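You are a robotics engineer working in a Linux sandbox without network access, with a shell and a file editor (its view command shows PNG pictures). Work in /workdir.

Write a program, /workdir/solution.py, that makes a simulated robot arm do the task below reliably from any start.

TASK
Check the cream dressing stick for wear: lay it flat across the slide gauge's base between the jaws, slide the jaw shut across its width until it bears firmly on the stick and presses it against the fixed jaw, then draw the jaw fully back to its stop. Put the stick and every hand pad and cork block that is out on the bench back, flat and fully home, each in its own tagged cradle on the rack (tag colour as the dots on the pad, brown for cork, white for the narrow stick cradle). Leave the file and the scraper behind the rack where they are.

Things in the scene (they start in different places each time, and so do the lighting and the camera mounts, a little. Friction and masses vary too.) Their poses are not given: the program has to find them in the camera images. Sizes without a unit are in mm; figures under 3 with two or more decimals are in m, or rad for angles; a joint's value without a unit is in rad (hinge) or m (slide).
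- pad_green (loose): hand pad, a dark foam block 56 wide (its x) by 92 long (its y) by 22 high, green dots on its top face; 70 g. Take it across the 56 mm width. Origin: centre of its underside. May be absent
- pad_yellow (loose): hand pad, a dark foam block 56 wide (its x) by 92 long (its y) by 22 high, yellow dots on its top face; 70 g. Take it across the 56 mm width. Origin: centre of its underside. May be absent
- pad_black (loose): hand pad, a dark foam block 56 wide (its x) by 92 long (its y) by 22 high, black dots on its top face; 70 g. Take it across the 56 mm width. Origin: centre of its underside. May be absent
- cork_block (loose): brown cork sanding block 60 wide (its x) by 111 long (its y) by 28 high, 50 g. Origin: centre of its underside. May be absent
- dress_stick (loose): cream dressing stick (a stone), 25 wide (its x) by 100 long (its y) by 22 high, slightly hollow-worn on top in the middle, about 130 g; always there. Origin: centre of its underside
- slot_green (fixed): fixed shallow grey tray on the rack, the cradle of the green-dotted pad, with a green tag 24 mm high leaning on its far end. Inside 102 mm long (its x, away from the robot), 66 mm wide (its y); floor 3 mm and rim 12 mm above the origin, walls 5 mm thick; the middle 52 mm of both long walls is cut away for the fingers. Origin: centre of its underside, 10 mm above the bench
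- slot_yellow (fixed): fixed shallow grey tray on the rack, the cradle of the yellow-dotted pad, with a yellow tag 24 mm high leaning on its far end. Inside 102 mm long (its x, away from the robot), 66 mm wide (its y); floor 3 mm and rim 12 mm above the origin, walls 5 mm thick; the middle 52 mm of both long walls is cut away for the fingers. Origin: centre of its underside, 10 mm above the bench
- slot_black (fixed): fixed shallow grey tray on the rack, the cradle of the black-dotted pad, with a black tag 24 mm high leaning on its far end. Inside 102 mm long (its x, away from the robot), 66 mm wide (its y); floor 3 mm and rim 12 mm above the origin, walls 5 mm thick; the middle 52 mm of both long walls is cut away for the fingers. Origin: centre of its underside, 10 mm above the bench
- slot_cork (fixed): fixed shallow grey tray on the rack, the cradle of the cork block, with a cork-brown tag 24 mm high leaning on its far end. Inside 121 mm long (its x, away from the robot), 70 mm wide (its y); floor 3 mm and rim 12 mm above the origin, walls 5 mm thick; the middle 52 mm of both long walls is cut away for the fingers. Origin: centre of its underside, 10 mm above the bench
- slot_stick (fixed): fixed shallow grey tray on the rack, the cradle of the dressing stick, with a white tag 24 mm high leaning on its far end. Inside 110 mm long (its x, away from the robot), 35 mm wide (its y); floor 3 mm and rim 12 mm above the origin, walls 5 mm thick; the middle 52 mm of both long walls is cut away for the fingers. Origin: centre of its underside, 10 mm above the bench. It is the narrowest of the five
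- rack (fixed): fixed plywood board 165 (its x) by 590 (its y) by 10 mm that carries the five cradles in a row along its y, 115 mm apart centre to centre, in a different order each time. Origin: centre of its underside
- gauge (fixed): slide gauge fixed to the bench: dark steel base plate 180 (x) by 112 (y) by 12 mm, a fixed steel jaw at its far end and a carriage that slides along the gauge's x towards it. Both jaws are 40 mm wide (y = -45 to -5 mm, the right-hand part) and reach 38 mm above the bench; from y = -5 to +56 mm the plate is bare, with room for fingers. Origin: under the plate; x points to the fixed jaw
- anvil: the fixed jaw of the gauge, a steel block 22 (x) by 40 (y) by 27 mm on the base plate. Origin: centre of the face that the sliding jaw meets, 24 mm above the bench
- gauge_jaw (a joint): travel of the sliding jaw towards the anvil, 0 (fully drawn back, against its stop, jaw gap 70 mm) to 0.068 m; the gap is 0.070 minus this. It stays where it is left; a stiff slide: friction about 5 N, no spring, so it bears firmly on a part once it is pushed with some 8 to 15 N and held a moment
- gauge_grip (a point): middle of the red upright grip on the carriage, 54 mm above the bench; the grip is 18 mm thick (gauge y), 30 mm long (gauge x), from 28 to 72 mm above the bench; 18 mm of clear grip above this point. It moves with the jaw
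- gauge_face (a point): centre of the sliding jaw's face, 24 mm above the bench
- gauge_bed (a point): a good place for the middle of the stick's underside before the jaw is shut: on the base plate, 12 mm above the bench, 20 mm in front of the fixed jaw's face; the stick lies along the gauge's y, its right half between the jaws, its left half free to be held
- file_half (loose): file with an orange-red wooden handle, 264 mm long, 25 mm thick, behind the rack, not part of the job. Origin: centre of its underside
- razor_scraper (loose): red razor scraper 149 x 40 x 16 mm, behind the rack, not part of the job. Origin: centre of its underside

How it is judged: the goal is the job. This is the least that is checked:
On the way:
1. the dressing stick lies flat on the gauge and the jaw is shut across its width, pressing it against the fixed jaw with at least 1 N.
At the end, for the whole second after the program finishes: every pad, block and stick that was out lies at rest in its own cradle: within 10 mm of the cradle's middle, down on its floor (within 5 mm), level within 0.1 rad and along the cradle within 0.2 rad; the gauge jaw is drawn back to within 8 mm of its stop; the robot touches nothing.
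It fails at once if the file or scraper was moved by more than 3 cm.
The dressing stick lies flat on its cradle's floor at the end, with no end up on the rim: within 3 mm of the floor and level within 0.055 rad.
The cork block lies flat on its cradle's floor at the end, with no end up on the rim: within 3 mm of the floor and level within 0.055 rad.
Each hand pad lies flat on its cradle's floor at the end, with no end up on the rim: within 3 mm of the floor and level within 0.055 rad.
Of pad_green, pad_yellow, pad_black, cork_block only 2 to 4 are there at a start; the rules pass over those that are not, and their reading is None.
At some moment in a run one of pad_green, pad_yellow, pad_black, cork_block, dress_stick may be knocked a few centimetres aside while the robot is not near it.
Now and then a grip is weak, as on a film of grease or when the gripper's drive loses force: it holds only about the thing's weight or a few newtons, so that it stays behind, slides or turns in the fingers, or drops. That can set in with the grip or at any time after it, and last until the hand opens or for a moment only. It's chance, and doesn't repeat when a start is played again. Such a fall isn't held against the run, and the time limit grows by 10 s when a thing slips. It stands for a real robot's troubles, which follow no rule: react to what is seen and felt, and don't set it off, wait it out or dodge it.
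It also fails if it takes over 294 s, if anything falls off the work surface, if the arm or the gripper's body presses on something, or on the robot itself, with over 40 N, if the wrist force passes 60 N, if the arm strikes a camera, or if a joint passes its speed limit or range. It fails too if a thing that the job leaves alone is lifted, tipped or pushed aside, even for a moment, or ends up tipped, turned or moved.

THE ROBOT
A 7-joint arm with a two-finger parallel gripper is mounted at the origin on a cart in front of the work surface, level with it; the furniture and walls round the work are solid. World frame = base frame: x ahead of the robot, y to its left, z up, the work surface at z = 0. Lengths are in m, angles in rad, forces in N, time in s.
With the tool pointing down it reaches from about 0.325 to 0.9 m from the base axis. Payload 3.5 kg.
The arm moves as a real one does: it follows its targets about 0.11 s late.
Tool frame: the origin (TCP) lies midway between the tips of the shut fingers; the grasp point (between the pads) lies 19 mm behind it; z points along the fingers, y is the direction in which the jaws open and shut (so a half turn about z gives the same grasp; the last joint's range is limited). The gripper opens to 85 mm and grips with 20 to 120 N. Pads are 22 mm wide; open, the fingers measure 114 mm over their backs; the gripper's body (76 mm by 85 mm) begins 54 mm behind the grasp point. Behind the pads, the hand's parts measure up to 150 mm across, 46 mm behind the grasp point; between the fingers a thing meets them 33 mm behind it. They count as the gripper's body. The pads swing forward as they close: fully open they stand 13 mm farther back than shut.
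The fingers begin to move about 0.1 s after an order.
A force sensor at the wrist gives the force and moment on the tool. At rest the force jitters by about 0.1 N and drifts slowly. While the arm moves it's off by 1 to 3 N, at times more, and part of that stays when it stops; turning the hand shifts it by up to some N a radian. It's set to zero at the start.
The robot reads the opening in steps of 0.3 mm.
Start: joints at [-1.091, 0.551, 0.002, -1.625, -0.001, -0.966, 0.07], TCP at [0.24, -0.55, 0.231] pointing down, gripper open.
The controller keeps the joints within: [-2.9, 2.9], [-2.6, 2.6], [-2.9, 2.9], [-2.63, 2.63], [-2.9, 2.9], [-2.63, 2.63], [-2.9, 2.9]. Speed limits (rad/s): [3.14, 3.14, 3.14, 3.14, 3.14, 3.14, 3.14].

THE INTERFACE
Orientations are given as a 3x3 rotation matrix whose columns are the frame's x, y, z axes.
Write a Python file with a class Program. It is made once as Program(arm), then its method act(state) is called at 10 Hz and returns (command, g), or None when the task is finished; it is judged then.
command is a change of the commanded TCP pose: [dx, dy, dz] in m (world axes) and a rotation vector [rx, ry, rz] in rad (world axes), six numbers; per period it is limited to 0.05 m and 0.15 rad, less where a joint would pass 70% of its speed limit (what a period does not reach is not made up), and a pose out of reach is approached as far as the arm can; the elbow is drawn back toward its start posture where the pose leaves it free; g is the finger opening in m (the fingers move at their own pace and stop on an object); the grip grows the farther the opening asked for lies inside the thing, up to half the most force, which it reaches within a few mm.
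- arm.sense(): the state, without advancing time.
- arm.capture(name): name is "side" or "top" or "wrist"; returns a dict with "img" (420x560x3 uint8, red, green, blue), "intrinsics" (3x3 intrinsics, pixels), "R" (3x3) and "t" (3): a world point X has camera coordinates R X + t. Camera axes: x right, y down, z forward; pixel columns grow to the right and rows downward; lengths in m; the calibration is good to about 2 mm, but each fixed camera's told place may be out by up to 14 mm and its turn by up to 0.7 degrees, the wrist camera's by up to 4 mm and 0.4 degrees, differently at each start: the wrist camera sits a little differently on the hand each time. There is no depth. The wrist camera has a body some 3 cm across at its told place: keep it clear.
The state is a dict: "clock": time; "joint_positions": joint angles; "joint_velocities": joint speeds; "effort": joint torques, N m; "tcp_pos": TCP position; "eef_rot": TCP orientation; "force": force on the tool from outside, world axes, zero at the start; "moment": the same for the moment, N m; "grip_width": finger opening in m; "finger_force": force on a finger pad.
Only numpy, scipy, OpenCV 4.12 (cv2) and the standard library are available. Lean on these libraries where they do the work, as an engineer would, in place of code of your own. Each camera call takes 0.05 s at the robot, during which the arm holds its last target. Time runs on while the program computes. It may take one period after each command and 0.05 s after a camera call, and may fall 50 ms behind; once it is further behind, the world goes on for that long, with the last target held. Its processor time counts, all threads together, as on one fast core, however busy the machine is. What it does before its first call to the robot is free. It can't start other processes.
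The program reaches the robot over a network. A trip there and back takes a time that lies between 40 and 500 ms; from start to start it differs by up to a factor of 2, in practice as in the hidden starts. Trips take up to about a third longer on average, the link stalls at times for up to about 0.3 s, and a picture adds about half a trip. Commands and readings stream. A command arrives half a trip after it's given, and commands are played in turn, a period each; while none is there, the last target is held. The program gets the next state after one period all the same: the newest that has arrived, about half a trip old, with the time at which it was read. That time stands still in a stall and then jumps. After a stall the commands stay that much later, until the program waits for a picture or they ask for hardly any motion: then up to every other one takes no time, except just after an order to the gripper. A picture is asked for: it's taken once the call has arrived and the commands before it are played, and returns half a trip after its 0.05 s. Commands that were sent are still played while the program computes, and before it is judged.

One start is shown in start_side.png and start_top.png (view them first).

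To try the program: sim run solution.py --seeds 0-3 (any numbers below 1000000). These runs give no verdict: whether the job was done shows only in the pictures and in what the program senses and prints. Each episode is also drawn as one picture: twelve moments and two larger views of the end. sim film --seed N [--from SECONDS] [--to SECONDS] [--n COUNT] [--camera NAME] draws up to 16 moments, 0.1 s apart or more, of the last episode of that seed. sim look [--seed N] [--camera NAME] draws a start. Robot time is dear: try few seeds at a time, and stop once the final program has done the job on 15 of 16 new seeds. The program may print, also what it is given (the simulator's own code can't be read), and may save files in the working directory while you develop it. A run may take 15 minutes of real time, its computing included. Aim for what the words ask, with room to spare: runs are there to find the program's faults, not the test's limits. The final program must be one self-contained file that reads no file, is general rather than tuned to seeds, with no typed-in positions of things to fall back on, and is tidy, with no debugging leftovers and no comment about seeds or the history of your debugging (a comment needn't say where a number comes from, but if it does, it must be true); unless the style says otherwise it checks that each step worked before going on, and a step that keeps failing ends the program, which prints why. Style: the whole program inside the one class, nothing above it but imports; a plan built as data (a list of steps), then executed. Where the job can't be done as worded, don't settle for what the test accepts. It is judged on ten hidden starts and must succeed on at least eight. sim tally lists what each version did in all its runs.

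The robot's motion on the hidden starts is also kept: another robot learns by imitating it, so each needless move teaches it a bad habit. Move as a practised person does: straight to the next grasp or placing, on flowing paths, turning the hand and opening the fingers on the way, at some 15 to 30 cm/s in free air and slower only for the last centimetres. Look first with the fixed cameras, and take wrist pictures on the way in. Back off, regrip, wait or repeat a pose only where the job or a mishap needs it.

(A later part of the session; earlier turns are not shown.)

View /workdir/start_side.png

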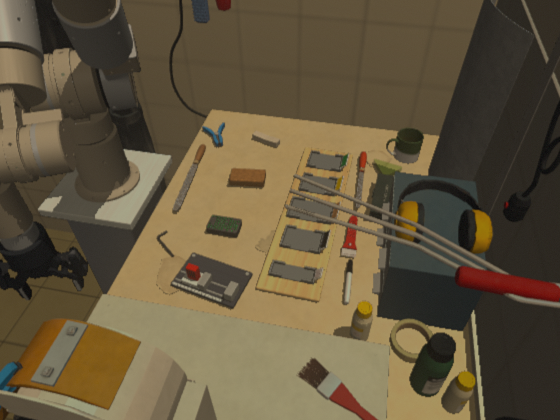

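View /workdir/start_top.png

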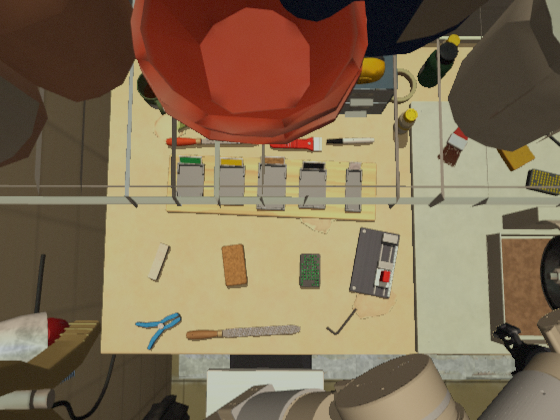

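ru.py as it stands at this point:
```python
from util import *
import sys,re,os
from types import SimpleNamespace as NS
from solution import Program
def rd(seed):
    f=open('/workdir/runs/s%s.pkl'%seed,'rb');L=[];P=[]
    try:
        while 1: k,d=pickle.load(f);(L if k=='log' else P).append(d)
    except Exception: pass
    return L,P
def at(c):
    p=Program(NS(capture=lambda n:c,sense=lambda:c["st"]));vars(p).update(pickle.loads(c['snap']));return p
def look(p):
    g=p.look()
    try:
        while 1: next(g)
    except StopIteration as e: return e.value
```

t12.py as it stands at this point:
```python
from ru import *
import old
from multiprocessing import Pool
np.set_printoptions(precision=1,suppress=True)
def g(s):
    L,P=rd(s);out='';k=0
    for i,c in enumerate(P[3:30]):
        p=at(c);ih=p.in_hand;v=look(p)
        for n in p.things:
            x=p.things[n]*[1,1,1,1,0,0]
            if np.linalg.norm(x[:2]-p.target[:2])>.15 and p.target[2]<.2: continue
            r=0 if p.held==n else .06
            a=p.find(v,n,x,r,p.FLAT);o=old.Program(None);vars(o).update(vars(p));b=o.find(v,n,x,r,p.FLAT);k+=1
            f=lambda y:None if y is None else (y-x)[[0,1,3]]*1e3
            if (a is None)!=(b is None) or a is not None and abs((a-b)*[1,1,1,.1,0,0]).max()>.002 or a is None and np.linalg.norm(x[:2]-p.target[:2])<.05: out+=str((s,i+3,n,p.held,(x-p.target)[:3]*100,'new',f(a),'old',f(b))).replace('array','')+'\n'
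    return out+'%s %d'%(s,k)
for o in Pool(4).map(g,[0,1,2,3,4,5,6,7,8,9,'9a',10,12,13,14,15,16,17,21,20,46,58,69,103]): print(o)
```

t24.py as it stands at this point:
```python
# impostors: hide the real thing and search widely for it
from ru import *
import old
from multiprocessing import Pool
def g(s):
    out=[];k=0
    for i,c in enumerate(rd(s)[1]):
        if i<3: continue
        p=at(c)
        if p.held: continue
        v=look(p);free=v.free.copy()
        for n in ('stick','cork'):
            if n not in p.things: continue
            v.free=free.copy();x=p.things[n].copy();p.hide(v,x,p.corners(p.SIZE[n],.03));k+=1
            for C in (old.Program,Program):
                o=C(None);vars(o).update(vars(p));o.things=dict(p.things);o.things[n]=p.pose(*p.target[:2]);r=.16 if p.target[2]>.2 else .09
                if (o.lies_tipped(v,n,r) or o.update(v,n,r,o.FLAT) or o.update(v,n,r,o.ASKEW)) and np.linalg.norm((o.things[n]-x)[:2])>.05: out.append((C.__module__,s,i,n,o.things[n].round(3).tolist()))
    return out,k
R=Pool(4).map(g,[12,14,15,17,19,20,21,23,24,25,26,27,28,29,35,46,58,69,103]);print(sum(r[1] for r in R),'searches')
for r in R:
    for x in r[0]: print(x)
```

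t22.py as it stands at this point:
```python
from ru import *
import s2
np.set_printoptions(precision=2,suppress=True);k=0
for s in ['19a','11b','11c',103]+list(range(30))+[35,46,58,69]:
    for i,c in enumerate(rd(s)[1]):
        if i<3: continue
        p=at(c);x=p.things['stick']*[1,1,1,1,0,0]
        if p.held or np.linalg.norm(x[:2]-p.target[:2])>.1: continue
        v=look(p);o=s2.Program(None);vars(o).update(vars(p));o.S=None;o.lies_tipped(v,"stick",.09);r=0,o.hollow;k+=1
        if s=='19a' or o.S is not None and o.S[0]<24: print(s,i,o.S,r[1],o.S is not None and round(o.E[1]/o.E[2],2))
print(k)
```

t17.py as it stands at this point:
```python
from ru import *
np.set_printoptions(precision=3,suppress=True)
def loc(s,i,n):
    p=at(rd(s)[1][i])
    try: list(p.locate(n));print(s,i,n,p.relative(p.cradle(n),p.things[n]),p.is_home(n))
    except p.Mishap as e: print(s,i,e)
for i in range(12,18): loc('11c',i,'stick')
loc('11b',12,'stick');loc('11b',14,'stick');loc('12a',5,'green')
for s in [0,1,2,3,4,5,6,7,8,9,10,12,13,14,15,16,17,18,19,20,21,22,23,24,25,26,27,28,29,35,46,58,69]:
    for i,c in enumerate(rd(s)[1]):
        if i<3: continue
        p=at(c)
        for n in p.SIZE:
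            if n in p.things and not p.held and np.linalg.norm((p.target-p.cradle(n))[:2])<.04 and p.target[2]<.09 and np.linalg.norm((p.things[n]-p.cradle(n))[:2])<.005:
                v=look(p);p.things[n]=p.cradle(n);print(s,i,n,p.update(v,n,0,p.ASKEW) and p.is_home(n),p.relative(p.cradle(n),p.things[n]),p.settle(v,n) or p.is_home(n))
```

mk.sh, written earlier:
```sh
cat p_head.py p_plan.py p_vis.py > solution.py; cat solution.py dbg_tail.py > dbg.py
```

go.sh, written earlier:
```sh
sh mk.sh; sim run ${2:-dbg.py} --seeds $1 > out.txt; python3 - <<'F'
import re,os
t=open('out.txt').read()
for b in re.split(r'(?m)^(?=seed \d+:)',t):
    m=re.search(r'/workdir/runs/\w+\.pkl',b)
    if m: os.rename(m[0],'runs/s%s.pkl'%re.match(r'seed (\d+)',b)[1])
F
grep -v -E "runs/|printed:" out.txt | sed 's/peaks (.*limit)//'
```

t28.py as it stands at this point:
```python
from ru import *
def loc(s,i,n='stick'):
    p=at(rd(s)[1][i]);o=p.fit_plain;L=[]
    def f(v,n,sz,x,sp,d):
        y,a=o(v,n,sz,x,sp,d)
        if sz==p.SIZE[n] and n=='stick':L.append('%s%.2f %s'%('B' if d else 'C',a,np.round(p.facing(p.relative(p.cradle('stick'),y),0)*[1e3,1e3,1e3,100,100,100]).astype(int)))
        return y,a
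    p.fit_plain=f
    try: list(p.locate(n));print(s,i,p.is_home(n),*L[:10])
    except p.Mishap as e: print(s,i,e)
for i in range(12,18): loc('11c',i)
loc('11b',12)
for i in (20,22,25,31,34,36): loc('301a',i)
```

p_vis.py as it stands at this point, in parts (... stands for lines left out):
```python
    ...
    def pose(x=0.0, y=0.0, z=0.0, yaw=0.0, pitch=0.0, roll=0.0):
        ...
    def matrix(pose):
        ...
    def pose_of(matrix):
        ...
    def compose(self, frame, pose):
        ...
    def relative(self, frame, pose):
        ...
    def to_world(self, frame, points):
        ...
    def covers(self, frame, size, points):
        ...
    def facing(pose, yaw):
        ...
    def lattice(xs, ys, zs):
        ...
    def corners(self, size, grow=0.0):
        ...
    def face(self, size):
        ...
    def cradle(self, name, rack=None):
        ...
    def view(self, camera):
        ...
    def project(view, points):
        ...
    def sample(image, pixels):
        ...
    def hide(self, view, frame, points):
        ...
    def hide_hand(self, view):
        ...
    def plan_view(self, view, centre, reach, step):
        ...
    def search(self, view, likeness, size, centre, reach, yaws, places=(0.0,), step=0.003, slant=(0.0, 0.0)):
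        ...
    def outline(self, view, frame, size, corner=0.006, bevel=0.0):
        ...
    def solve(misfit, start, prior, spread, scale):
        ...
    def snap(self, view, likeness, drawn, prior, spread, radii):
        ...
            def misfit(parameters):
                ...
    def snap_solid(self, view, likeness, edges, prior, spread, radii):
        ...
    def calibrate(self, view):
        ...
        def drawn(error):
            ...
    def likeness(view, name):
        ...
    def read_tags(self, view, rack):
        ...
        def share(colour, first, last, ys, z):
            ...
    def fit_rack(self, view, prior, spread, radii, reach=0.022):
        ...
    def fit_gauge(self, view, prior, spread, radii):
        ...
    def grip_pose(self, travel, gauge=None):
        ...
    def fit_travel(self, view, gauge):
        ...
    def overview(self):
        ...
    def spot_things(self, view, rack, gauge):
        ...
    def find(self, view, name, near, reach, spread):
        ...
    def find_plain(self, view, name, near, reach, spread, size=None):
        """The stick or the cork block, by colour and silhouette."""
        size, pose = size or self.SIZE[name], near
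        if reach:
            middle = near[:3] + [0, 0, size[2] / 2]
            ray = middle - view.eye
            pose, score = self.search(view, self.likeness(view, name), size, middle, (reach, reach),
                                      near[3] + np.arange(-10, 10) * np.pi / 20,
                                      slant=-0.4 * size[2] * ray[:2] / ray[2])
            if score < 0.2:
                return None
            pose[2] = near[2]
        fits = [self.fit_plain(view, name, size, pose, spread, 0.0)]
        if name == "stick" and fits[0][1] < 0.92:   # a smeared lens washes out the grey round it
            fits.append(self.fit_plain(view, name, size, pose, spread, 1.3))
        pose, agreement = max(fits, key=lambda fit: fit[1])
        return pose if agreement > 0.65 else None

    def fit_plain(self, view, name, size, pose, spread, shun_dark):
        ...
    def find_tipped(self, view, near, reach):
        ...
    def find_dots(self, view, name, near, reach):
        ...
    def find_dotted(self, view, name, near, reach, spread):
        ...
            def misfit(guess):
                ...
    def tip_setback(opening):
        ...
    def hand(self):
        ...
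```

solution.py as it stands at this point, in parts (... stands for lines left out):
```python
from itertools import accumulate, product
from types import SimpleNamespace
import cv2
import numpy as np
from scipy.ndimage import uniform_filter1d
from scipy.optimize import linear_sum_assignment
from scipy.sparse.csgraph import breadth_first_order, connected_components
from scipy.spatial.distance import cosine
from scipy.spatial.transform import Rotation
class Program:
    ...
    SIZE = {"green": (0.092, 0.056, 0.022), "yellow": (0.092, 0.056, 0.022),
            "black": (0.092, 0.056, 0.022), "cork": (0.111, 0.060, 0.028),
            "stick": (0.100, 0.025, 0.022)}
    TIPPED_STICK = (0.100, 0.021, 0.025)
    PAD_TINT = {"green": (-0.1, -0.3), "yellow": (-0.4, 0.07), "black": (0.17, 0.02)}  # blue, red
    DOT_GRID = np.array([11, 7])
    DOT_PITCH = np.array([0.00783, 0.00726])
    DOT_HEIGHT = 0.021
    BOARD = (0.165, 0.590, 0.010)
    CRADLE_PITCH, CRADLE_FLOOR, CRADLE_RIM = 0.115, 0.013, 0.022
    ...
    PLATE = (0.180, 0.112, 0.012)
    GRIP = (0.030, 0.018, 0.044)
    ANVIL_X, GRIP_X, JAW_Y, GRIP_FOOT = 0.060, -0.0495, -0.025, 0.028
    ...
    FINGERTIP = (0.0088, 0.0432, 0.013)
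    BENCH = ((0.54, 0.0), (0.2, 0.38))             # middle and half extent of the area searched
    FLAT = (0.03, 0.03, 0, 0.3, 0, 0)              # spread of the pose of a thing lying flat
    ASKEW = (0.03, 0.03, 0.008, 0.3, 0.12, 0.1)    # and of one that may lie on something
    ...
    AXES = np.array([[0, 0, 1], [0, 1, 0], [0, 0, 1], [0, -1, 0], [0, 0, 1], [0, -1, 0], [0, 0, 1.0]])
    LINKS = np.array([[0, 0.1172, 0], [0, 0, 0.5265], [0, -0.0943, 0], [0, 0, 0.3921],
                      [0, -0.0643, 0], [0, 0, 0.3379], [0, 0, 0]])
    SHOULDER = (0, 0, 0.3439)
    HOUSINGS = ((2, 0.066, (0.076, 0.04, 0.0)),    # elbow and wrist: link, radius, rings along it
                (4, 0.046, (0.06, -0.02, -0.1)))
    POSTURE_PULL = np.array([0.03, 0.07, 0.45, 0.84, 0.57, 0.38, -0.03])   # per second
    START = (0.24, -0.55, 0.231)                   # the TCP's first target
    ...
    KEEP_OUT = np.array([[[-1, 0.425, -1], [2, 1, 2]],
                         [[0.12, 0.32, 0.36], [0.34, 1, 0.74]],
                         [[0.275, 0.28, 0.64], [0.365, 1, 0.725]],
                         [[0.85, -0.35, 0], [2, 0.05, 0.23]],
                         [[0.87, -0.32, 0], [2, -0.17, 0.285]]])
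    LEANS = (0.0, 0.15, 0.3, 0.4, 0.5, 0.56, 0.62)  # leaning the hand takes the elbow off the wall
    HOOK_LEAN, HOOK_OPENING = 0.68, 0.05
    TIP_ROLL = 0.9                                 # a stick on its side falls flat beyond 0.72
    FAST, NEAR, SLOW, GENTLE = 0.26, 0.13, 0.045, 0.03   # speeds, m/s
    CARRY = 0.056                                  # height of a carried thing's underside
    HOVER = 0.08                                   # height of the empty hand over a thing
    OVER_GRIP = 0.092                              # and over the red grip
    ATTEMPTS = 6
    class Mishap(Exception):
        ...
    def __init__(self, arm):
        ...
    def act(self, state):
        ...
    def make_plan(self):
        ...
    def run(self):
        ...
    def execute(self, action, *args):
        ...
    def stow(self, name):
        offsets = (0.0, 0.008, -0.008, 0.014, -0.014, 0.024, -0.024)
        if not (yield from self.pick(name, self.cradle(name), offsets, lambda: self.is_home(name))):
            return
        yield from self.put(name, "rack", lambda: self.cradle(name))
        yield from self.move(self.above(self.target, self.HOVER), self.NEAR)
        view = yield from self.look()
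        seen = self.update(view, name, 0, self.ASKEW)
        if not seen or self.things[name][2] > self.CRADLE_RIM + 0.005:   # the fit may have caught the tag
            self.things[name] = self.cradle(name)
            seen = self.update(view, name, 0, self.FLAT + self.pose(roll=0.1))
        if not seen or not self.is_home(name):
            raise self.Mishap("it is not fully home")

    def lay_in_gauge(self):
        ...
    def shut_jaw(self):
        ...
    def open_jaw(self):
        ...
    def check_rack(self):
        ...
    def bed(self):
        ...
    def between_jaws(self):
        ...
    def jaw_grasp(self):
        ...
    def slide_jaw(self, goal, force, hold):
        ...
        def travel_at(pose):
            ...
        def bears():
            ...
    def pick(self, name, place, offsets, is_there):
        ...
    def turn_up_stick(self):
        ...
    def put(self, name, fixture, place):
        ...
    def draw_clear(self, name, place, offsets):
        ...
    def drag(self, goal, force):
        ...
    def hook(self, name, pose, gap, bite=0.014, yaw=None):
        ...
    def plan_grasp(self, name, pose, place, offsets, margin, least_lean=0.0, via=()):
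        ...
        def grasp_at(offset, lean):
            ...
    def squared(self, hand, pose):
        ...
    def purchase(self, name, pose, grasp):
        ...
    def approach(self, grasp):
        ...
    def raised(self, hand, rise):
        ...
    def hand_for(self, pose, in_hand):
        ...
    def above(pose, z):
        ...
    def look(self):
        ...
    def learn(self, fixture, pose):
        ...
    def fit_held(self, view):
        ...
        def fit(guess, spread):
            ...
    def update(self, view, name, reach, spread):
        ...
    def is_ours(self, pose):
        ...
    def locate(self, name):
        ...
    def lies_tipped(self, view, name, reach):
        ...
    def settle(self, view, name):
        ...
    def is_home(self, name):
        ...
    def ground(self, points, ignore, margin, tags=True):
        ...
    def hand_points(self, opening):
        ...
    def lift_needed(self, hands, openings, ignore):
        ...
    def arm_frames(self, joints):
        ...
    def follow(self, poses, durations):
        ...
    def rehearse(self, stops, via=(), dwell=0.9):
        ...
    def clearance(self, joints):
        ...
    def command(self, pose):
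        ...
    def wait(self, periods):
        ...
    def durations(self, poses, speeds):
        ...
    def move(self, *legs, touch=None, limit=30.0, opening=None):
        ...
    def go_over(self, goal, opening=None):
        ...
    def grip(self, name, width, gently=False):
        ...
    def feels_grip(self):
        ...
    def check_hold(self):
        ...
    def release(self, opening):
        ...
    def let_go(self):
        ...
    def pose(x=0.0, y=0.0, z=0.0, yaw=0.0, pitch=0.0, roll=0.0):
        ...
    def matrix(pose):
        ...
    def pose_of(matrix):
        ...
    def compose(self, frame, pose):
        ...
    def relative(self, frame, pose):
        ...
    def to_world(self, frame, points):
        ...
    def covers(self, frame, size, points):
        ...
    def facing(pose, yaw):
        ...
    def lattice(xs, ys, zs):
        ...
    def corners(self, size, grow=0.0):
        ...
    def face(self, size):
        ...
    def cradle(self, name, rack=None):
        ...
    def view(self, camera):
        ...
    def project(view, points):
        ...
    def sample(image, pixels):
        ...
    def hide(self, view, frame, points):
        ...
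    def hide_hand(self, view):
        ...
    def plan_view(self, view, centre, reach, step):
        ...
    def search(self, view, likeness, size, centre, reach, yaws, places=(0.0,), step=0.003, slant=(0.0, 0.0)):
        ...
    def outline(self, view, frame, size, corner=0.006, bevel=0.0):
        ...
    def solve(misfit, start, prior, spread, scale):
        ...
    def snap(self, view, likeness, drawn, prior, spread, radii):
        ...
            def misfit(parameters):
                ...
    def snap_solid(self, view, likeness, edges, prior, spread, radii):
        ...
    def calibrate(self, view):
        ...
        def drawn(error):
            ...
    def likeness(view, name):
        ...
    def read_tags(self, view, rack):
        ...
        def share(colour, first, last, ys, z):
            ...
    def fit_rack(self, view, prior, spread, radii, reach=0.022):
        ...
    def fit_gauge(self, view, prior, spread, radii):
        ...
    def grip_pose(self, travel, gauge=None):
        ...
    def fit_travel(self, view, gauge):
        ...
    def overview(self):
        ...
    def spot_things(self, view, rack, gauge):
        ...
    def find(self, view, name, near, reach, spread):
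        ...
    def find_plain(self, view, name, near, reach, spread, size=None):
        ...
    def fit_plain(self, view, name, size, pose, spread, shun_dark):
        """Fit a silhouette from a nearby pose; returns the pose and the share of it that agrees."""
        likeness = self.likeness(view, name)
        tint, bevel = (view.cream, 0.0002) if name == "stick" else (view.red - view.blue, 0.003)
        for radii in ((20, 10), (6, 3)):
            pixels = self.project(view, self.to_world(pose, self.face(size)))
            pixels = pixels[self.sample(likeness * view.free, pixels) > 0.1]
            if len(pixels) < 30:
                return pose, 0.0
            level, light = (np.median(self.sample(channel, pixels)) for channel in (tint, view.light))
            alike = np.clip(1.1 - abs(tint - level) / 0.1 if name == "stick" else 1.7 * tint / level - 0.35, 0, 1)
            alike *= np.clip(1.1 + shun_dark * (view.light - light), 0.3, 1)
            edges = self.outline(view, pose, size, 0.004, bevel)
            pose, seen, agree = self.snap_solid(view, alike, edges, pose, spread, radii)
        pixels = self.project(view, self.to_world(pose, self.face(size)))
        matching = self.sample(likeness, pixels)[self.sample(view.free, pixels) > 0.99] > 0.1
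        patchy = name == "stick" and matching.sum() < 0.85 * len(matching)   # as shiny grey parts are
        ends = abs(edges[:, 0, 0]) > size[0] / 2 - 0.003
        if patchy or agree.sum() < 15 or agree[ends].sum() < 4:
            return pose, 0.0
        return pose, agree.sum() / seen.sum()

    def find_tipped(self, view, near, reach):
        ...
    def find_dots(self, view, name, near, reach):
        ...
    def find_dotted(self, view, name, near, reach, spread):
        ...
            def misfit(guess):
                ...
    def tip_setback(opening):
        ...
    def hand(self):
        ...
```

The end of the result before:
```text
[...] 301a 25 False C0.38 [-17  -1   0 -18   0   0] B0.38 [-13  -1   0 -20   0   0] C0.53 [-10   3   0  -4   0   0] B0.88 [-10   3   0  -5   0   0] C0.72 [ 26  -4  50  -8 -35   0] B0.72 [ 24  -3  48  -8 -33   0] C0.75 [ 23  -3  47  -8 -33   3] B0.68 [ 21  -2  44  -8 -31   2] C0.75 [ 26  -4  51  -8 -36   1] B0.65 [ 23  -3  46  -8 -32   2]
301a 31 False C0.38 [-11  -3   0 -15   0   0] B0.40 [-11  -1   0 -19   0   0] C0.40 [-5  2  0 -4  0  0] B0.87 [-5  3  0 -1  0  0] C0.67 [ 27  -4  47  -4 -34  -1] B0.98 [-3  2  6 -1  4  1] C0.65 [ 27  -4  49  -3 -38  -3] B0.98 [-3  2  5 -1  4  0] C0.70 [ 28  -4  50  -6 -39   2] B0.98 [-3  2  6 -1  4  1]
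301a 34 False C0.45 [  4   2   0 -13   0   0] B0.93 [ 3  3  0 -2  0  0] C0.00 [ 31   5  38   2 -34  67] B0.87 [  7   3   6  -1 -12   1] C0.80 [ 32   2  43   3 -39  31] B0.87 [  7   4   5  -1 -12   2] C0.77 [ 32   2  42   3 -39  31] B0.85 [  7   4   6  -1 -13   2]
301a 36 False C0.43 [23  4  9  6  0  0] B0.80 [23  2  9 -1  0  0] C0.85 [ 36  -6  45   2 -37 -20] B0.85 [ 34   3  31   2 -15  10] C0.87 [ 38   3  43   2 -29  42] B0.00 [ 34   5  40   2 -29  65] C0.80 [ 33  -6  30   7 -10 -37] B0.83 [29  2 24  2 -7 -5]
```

```bash
cd /workdir && export OMP_NUM_THREADS=1 && sed -i 's/self.CRADLE_RIM + 0.005:   # the fit/self.CRADLE_RIM + 0.002:   # the fit/' p_plan.py p_head.py && sh mk.sh && grep -n "caught the tag" solution.py && sed -i 's/p.is_home(n),\*L\[:10\]/p.is_home(n),p.hollow is None/' t28.py && python3 t28.py | head -7 && sh go.sh 301
```

```text
143:        if not seen or self.things[name][2] > self.CRADLE_RIM + 0.002:   # the fit may have caught the tag
11c 12 False True
11c 13 False False
11c 14 False False
11c 15 False False
11c 16 True False
11c 17 True False
11b 12 False True
seed 301: ran (77.62 s, 1.74 s of it while the program computed)
  : {'wrist_N': 32.76, 'joint_speed': 0.36}
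    The jaw bears on the stick at a gap of about 25 mm.
    61.2 s, stow stick: it is not fully home
    67.9 s, stow stick: it is not fully home
    Done: the stick is gauged and everything is in its cradle.
seed 301 drawn, picture: /workdir/pics/film_166_301.png
1 run
```

```bash
cd /workdir && export OMP_NUM_THREADS=1 && cp runs/s301.pkl runs/s301b.pkl && cat > t29.py <<'E'
from ru import *
P=rd('301b')[1];ims=[]
for i in range(18,len(P)):
    p=at(P[i]);v=look(p);x=p.things['stick']*[1,1,1,1,0,0];o=[];im=P[i]['img'].copy()
    for sp in (p.FLAT+p.pose(roll=.1),p.ASKEW):
      for d in (0,1.3):
        y,a=p.fit_plain(v,'stick',p.SIZE['stick'],x,sp,d);o.append('%.2f %s'%(a,np.round(p.relative(p.cradle('stick'),y)*[1e3,1e3,1e3,100,100,100]).astype(int)))
    print(i,round(P[i]['st']['clock'],1),p.held,np.round(p.rack[:4],4),np.round(p.relative(p.cradle('stick'),x)[:3]*1e3),*o,sep=' | ');ims.append(cv2.resize(im[:,140:420],None,fx=1.5,fy=1.5))
save('a',grid(ims,4))
E
python3 t29.py
```

View /workdir/pics/a.png

```text
18 | 58.8 | stick | [ 0.6523 -0.0124  0.      0.0446] | [16. -3. 51.] | 0.74 [13 -1 51  2  0 14] | 0.71 [ 13  -6  51   2   0 -15] | 0.91 [ 17  -5  52   1 -15  -8] | 1.00 [11 -2 43  0 -3 -7]
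19 | 61.0 | None | [ 0.6535 -0.0123  0.      0.0434] | [-2. -0.  0.] | 0.45 [ -8  -8   0   7   0 -45] | 0.52 [ -8  -6   0  -1   0 -57] | 0.78 [ 15  -1  38  -1 -31  -1] | 0.98 [  2   2  18   1 -12  -5]
20 | 61.8 | None | [ 0.6517 -0.012   0.      0.0439] | [ 2. -0.  0.] | 0.00 [ -6 -10   0  -1   0 -62] | 0.88 [-6  2  0 -1  0 -5] | 0.45 [-31  -7   2   5 -71   1] | 1.00 [-6  2  3 -1  7 -2]
21 | 65.6 | stick | [ 0.6521 -0.0122  0.      0.0445] | [10. -2. 49.] | 0.92 [ 8 -3 49 -3  0 -7] | 1.00 [ 8 -2 49 -3  0 -2] | 0.96 [ 9 -4 55 -1  9 -6] | 0.94 [ 12   1  23  -4 -47  -2]
22 | 67.7 | None | [ 0.6521 -0.0123  0.      0.0437] | [-0.  0.  0.] | 0.32 [ -9  -6   0   0   0 -38] | 0.88 [-9  2  0 -1  0 -6] | 0.38 [-17  -2  15   7 -65  21] | 0.95 [  5   2  25   1 -18   5]
23 | 68.5 | None | [ 0.6519 -0.0121  0.      0.0439] | [-9.  2.  0.] | 0.45 [-11 -12   0   0   0 -60] | 1.00 [-16   3   0  -1   0   1] | 0.00 [-32 -14   2   6 -74   4] | 0.93 [  4   2  22   1 -15   6]
24 | 72.1 | stick | [ 0.6521 -0.0122  0.      0.0446] | [ 2. -1. 44.] | 0.79 [  2  -4  44  -3   0 -13] | 0.79 [  2  -4  44  -3   0 -14] | 0.95 [ 6 -4 53 -1  3 -7] | 0.95 [ 6 -4 54 -1  5 -8]
25 | 74.4 | None | [ 0.6522 -0.0121  0.      0.0442] | [-0. -0.  0.] | 0.72 [ -2  -3   0   6   0 -56] | 0.97 [ -2  -1   0   0   0 -11] | 0.00 [ -5  17  13  62 -29 -12] | 0.88 [ 13   2  25   2 -29   6]
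26 | 76.1 | None | [ 0.6543 -0.012   0.      0.0423] | [-3. -0.  0.] | 0.95 [-2  3  0 -1  0 20] | 0.55 [-2 16  0 -6  0 64] | 0.95 [ -3   6  -5  -9 -12  16] | 0.00 [  0  12   6 -15 -26  36]
```

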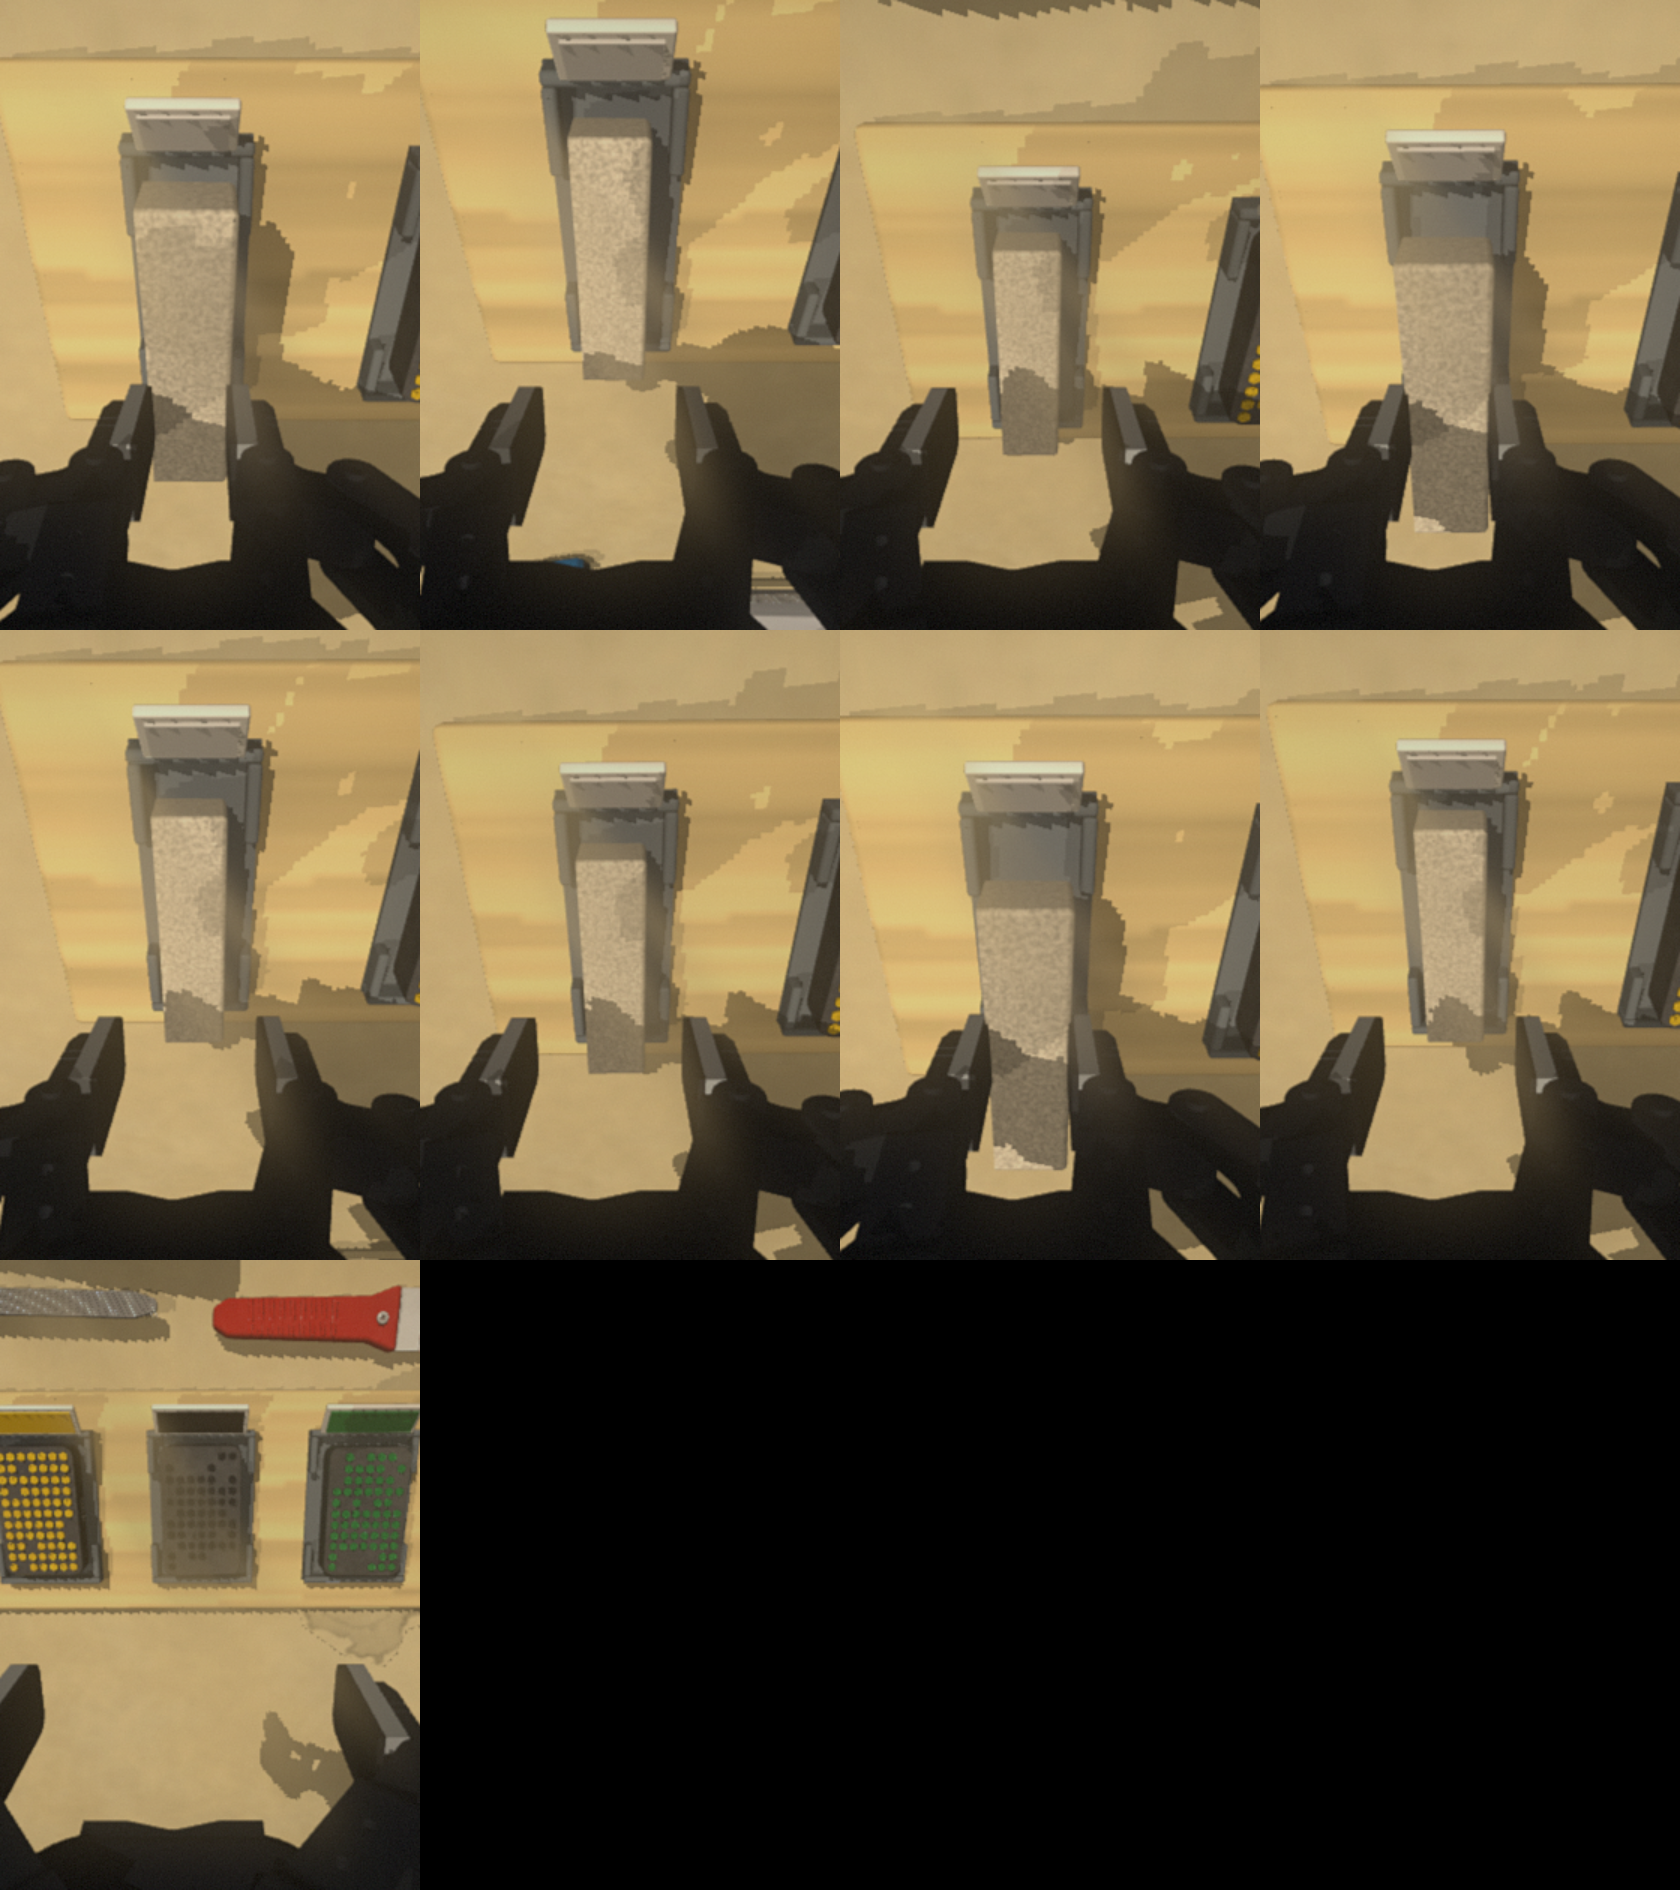

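```bash
cd /workdir && export OMP_NUM_THREADS=1 && cat > t30.py <<'E'
from ru import *
g=lambda a:np.uint8(np.clip(a,0,1)*255)[...,None].repeat(3,2);ims=[]
for s,i in (('301a',18),('301b',18),('301b',21),('301b',24),('301a',23),('301a',29)):
    c=rd(s)[1][i];p=at(c);o=p.fit_plain;L=[];E=[];os_=p.snap_solid
    p.snap_solid=lambda v,l,e,*a:(E.append(l),os_(v,l,e,*a))[1]
    def f(v,n,sz,x,sp,d):
        y,a=o(v,n,sz,x,sp,d);L.append('%s%.2f %s'%('B' if d else 'C',a,np.round(y*[1e3,1e3,1e3,100,100,100]).astype(int)))
        if len(L)<3 and len(ims)<8:
            im=g(E[-1]*(.3+.7*v.free)).copy()
            for q,col in ((x,(0,255,0)),(y,(255,0,0))):
                for u in p.project(v,p.to_world(q,p.outline(v,q,sz)[:,0])): cv2.circle(im,tuple(np.int32(u)),1,col,-1)
            ims.append(cv2.resize(im[40:380,200:350],None,fx=2.5,fy=2.5))
        return y,a
    p.fit_plain=f;look(p);print(s,i,*L)
save('a',grid(ims,4))
E
python3 t30.py
```

View /workdir/pics/a.png

```text
301a 18 C0.63 [-2 -1  0 -2  0  0] B1.00 [-1  0  0  0  0  0]
301b 18 C0.79 [ 8 -1  0  0  0  0] B1.00 [ 8  0  0 -1  0  0] C0.94 [ 14  -2   9   0 -14   0]
301b 21 C0.86 [ 6 -2  0 -3  0  0] B0.86 [ 6 -2  0 -3  0  0] C1.00 [10 -2  5 -3 -7  0]
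301b 24 C0.87 [ 2 -1  0 -3  0  0] B0.87 [ 2 -1  0 -3  0  0]
301a 23 C0.94 [-6 -1  0 -4  0  0] C1.00 [ -2  -1   2  -4 -13   0]
301a 29 C0.70 [ 5 -1  0 -4  0  0] B0.70 [ 5 -1  0 -2  0  0] C0.85 [10 -2  5 -3 -7  0] B0.85 [10 -2  5 -3 -8  0]
```

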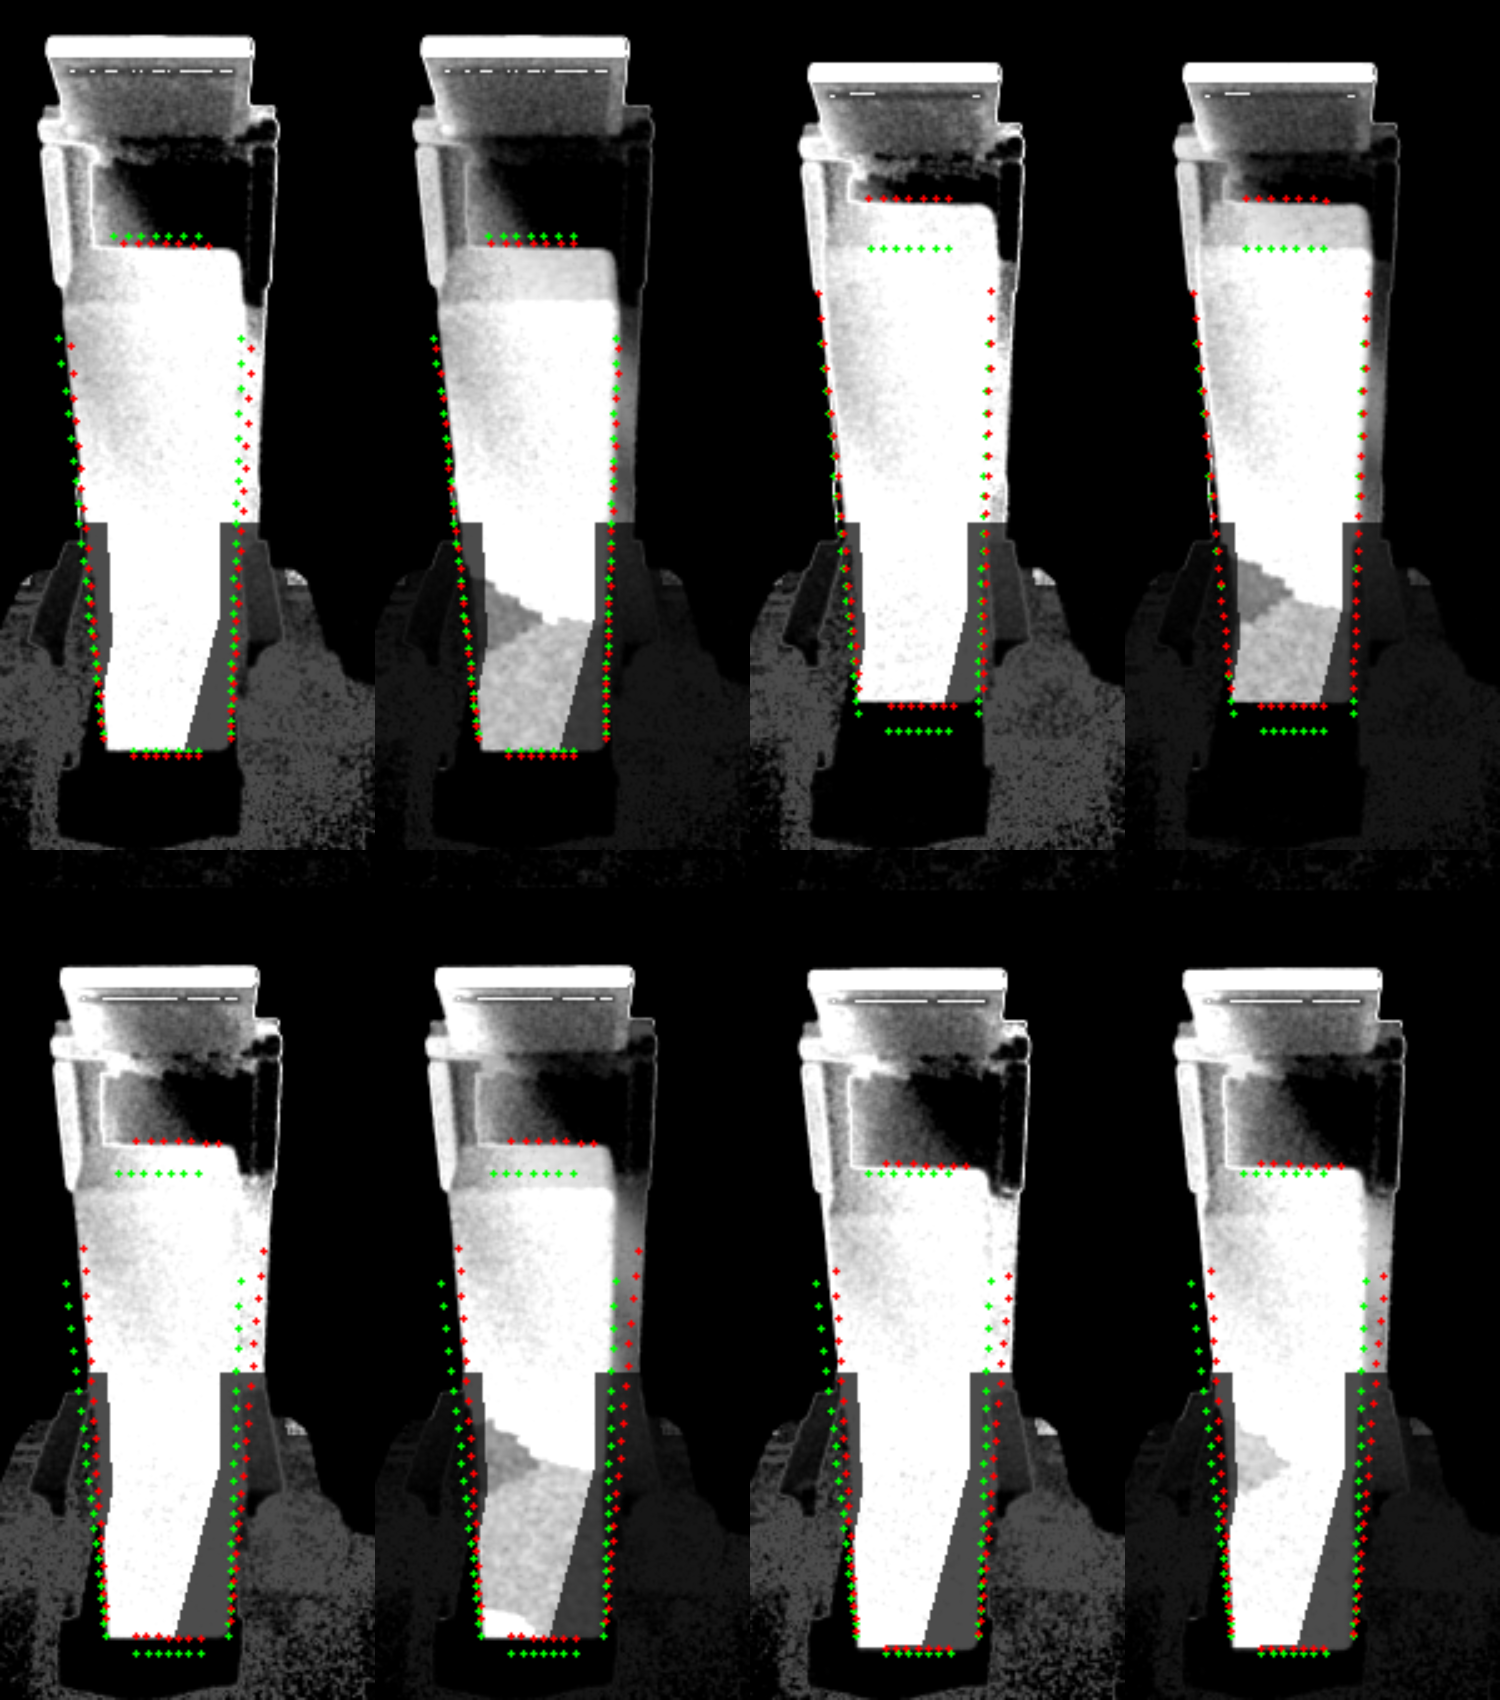

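```bash
cd /workdir && export OMP_NUM_THREADS=1 && python3 - <<'E'
s=open('solution.py').read()
a="            level, light = (np.median(self.sample(channel, pixels)) for channel in (tint, view.light))\n"
assert a in s
open('alt.py','w').write(s.replace(a,"            level, light = np.median(self.sample(tint, pixels)), np.percentile(self.sample(view.light, pixels), 80)\n"))
E
cat > t31.py <<'E'
from ru import *
import alt
from multiprocessing import Pool
np.set_printoptions(precision=2,suppress=True,linewidth=200)
def g(s):
    R=[]
    for i,c in enumerate(rd(s)[1]):
        if i<3: continue
        p=at(c);sz=p.SIZE['stick']
        if p.held=='stick':
            x=p.in_hand.copy();v=look(p);v.T=v.T@p.matrix(v.hand)@p.matrix(x);v.eye=np.linalg.inv(v.T)[:3,3];x=p.pose();sp=(0.005, 0.001, 0.002, 0.02, 0.1, 0);k=0
        elif not p.held and np.linalg.norm((p.target-p.cradle('stick'))[:2])<.04 and p.target[2]<.09 and np.linalg.norm((p.things['stick']-p.cradle('stick'))[:2])<.006:
            v=look(p);x=p.cradle('stick');sp=p.ASKEW;k=1
        else: continue
        F=[p.fit_plain(v,'stick',sz,x,sp,0),p.fit_plain(v,'stick',sz,x,sp,1.3),alt.Program.fit_plain(p,v,'stick',sz,x,sp,1.3),alt.Program.fit_plain(p,v,'stick',sz,x,sp,.9)]
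        R.append((s,i,k,np.array([a for y,a in F]),np.array([(y-x)[2]*1e3 for y,a in F]),np.array([y[4] for y,a in F])))
    return R
R=sum(Pool(4).map(g,['301a','301b']+list(range(10))+[12,14,15,17,18,19,20,21,23,24,25,26,27,28,29,35,46,58,69,103]),[])
for r in R:
    if abs(r[4]).max()>4 or abs(r[5]).max()>.08 or r[3].min()<.85: print(*r)
for k in (0,1):
  Q=[r for r in R if r[2]==k and not str(r[0]).startswith('301')];print(k,len(Q),np.median([abs(r[4]) for r in Q],0),np.median([abs(r[5]) for r in Q],0))
E
python3 t31.py
```

```text
301a 18 0 [1. 1. 1. 1.] [ 5.81 -2.36 -2.74  5.91] [-0.1   0.01  0.01 -0.1 ]
301a 19 1 [0.85 0.9  0.85 0.98] [19.54 19.7  19.74 19.95] [-0.66 -0.26 -0.26 -0.26]
301a 20 1 [0.   0.9  0.98 0.95] [-0.6   5.95 -1.34 -1.73] [-0.1  -0.11 -0.03 -0.02]
301a 23 0 [1. 1. 1. 1.] [ 1.51  1.68 -2.9   1.39] [-0.13 -0.11  0.11 -0.12]
301a 24 1 [0.88 0.9  0.92 0.87] [30.46 26.35 27.19 27.93] [-0.38 -0.16 -0.17 -0.18]
301a 25 1 [0.   0.95 1.   0.42] [0.66 5.17 2.29 3.09] [-0.78  0.05  0.09 -0.7 ]
301a 26 0 [0. 0. 0. 0.] [4.4  4.19 4.15 4.21] [0.05 0.06 0.06 0.06]
301a 27 1 [0. 0. 0. 0.] [46.25 46.47  3.63 46.74] [-0.11 -0.09 -0.11 -0.08]
301a 28 1 [0. 0. 0. 0.] [61.92 62.22 -2.67 61.57] [-0.53 -0.18 -0.23 -0.18]
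301a 29 0 [0.85 0.85 0.96 0.85] [ 5.16  5.25 -3.25  4.33] [-0.07 -0.08  0.16 -0.1 ]
301a 30 1 [0.   0.97 0.95 0.95] [20.83 22.71 17.57 24.13] [-0.71 -0.17 -0.12 -0.19]
301a 31 1 [0.45 0.98 0.98 0.  ] [ 2.32  4.88  1.83 10.25] [-0.73  0.05  0.09 -0.68]
301a 32 0 [0. 0. 0. 0.] [ 0.63  1.   -7.17  0.92] [-0.08 -0.07  0.12 -0.06]
301a 33 1 [0.65 0.93 0.93 0.92] [49.99 13.11 12.95 13.88] [ 0.01 -0.18 -0.18 -0.19]
301a 34 1 [0.   0.97 0.97 0.93] [ 1.49 -1.49 -2.76 -2.32] [-0.73 -0.05 -0.03 -0.03]
301a 37 0 [0. 0. 0. 0.] [-0.08 -0.62 -0.55 -0.09] [ 0.01 -0.02 -0.02 -0.  ]
301a 38 1 [0.   0.57 0.55 0.  ] [ 7.11 11.77 11.64  1.76] [-0.04 -0.29 -0.3  -0.04]
301b 18 0 [0.94 1.   1.   0.91] [8.74 0.15 0.08 8.81] [-0.14 -0.03 -0.03 -0.15]
301b 19 1 [0.78 0.95 1.   0.95] [37.36 17.41 17.37 17.84] [-0.31 -0.12 -0.12 -0.13]
301b 20 1 [0. 1. 1. 0.] [5.72 3.25 4.02 4.01] [-0.75  0.07  0.07 -0.74]
301b 21 0 [1.   1.   0.92 1.  ] [ 4.86  4.89 -4.7   4.93] [-0.07 -0.07  0.16 -0.07]
301b 22 1 [0.47 0.95 0.95 0.97] [10.77 24.58 24.57 25.28] [-0.64 -0.18 -0.18 -0.19]
301b 24 0 [0.84 0.84 0.96 0.84] [ 2.98  3.16 -3.01  3.25] [-0.11 -0.11  0.14 -0.11]
301b 25 1 [0.   0.88 0.88 0.88] [ 3.11 24.51 24.45 25.24] [-0.37 -0.29 -0.29 -0.3 ]
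0 18 0 [1. 1. 1. 1.] [-3.07 -3.3  -3.53 -3.79] [0.08 0.08 0.13 0.11]
1 17 1 [1. 1. 1. 1.] [-0.58 -0.7  -4.31 -2.08] [-0.04 -0.04 -0.11 -0.02]
2 10 0 [0. 0. 0. 0.] [-0.11 -0.25 -0.23 -0.11] [0.01 0.03 0.02 0.01]
2 14 0 [1. 0. 0. 0.] [-0.26 -0.6  -0.81 -0.58] [0.02 0.06 0.09 0.06]
2 15 1 [1. 1. 1. 1.] [ 0.83 -4.58 -5.05 -4.24] [-0.05 -0.09 -0.09 -0.08]
3 10 0 [1. 1. 1. 1.] [-4.19 -4.23 -4.18 -4.32] [0.09 0.1  0.09 0.1 ]
4 7 0 [1. 1. 1. 1.] [-3.05 -3.15 -3.33 -3.25] [0.15 0.18 0.18 0.16]
4 8 1 [1. 1. 1. 1.] [-1.58 -3.01 -5.   -3.39] [-0.01 -0.03 -0.02 -0.03]
5 4 0 [1. 0. 1. 1.] [-0.2  -0.4  -0.33 -0.61] [-0.    0.03  0.02  0.03]
5 7 0 [1. 1. 1. 1.] [-5.1  -5.09 -5.23 -5.5 ] [0.22 0.23 0.22 0.24]
5 10 0 [1. 1. 1. 1.] [-6.61 -5.17 -4.95 -7.  ] [0.29 0.29 0.31 0.29]
5 11 1 [1. 1. 1. 1.] [-1.21 -4.95 -5.16 -2.55] [-0.02 -0.13 -0.13 -0.01]
6 11 0 [1. 1. 0. 0.] [-0.41 -0.39 -0.39 -0.4 ] [0.02 0.02 0.04 0.03]
6 12 1 [1. 1. 1. 1.] [-2.67 -4.4  -6.41 -5.03] [ 0.02 -0.05 -0.05 -0.05]
9 18 0 [0.73 0.   0.   0.  ] [-21.65 -20.99 -20.91 -20.77] [0.23 0.34 0.39 0.33]
12 19 0 [0. 0. 0. 0.] [-0.33 -0.57 -0.58 -0.51] [-0.01  0.01  0.01  0.02]
12 24 1 [1. 1. 1. 1.] [ 0.58 -1.24 -4.59 -3.01] [-0.01 -0.04 -0.05 -0.05]
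17 13 0 [0. 0. 0. 0.] [-20.58 -21.09 -19.7  -20.08] [0.43 0.44 0.46 0.44]
17 17 1 [1. 1. 1. 1.] [-1.28 -3.67 -4.   -2.57] [-0.05 -0.03 -0.02 -0.05]
19 13 0 [1. 1. 1. 1.] [ 0.07 -0.53 -0.69 -0.33] [-0.11 -0.09 -0.08 -0.09]
19 14 1 [0.9  1.   0.88 1.  ] [30.52  0.08 -2.36 -3.05] [-0.44 -0.02 -0.09 -0.04]
20 23 1 [1. 1. 1. 1.] [ 3.29 -1.05 -1.03  0.35] [-0.06 -0.1  -0.1  -0.09]
21 14 1 [1. 1. 1. 1.] [ 0.4  -2.29 -2.79 -1.51] [-0.09 -0.06 -0.05 -0.07]
23 15 1 [1. 1. 1. 1.] [-1.38 -6.3  -6.18 -5.06] [-0.01  0.06  0.06  0.05]
24 9 1 [1.   1.   0.92 1.  ] [-6.33 -3.19 -4.93 -5.89] [ 0.01 -0.01 -0.02 -0.06]
25 23 1 [1. 1. 1. 1.] [-0.59 -4.34 -4.87 -3.28] [-0.02  0.    0.01 -0.02]
46 12 1 [0.98 1.   1.   1.  ] [ 1.08 -4.87 -4.67 -2.8 ] [-0.   -0.02 -0.02 -0.05]
0 61 [1.18 1.57 2.11 1.7 ] [0.02 0.02 0.02 0.02]
1 31 [0.96 2.87 3.69 2.57] [0.02 0.03 0.02 0.03]
```

```bash
cd /workdir && export OMP_NUM_THREADS=1 && sed -i 's/fits\[0\]\[1\] < 0.92:/fits[0][1] < 0.97:/' p_vis.py && sh mk.sh && python3 t28.py | head -7; python3 t12.py | grep new | grep -v "None, 'old', None" | head; python3 t24.py | grep -v "'old'" | head; python3 t22.py | tail -8; python3 t17.py | tail -n +10 | grep False; sh go.sh 301
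```

```text
11c 12 False True
11c 13 False False
11c 14 False False
11c 15 False False
11c 16 True False
11c 17 True False
11b 12 False True
497 searches
19a 34 [18.8  2. ] [0.06 1.   0.  ] -0.03
13 4 [19.2  2.3] [ 1. -0.  0.] -0.01
16 7 [19.4  1.7] [ 1. -0.  0.] -0.02
19 9 [23.2 -0.6] None 0.08
22 7 [18.8  2.1] [1. 0. 0.] -0.02
22 10 [23.6  0.1] None -0.02
26 8 [23.8  0.1] None -0.03
223
2 18 yellow False [ 0.004 -0.001  0.008  0.178  0.003 -0.011] False
2 19 yellow False [ 0.002 -0.001  0.008  0.177  0.006 -0.015] False
3 14 cork False [ 0.002 -0.002  0.01   0.171  0.007  0.002] False
3 15 cork False [ 0.001 -0.002  0.01   0.174  0.013 -0.003] False
seed 301: ran (68.16 s, 1.11 s of it while the program computed)
  : {'wrist_N': 19.17, 'joint_speed': 0.36}
    13.0 s, stow yellow: it slipped from the fingers
    The jaw bears on the stick at a gap of about 25 mm.
    Done: the stick is gauged and everything is in its cradle.
seed 301 drawn, picture: /workdir/pics/film_167_301.png
1 run
```

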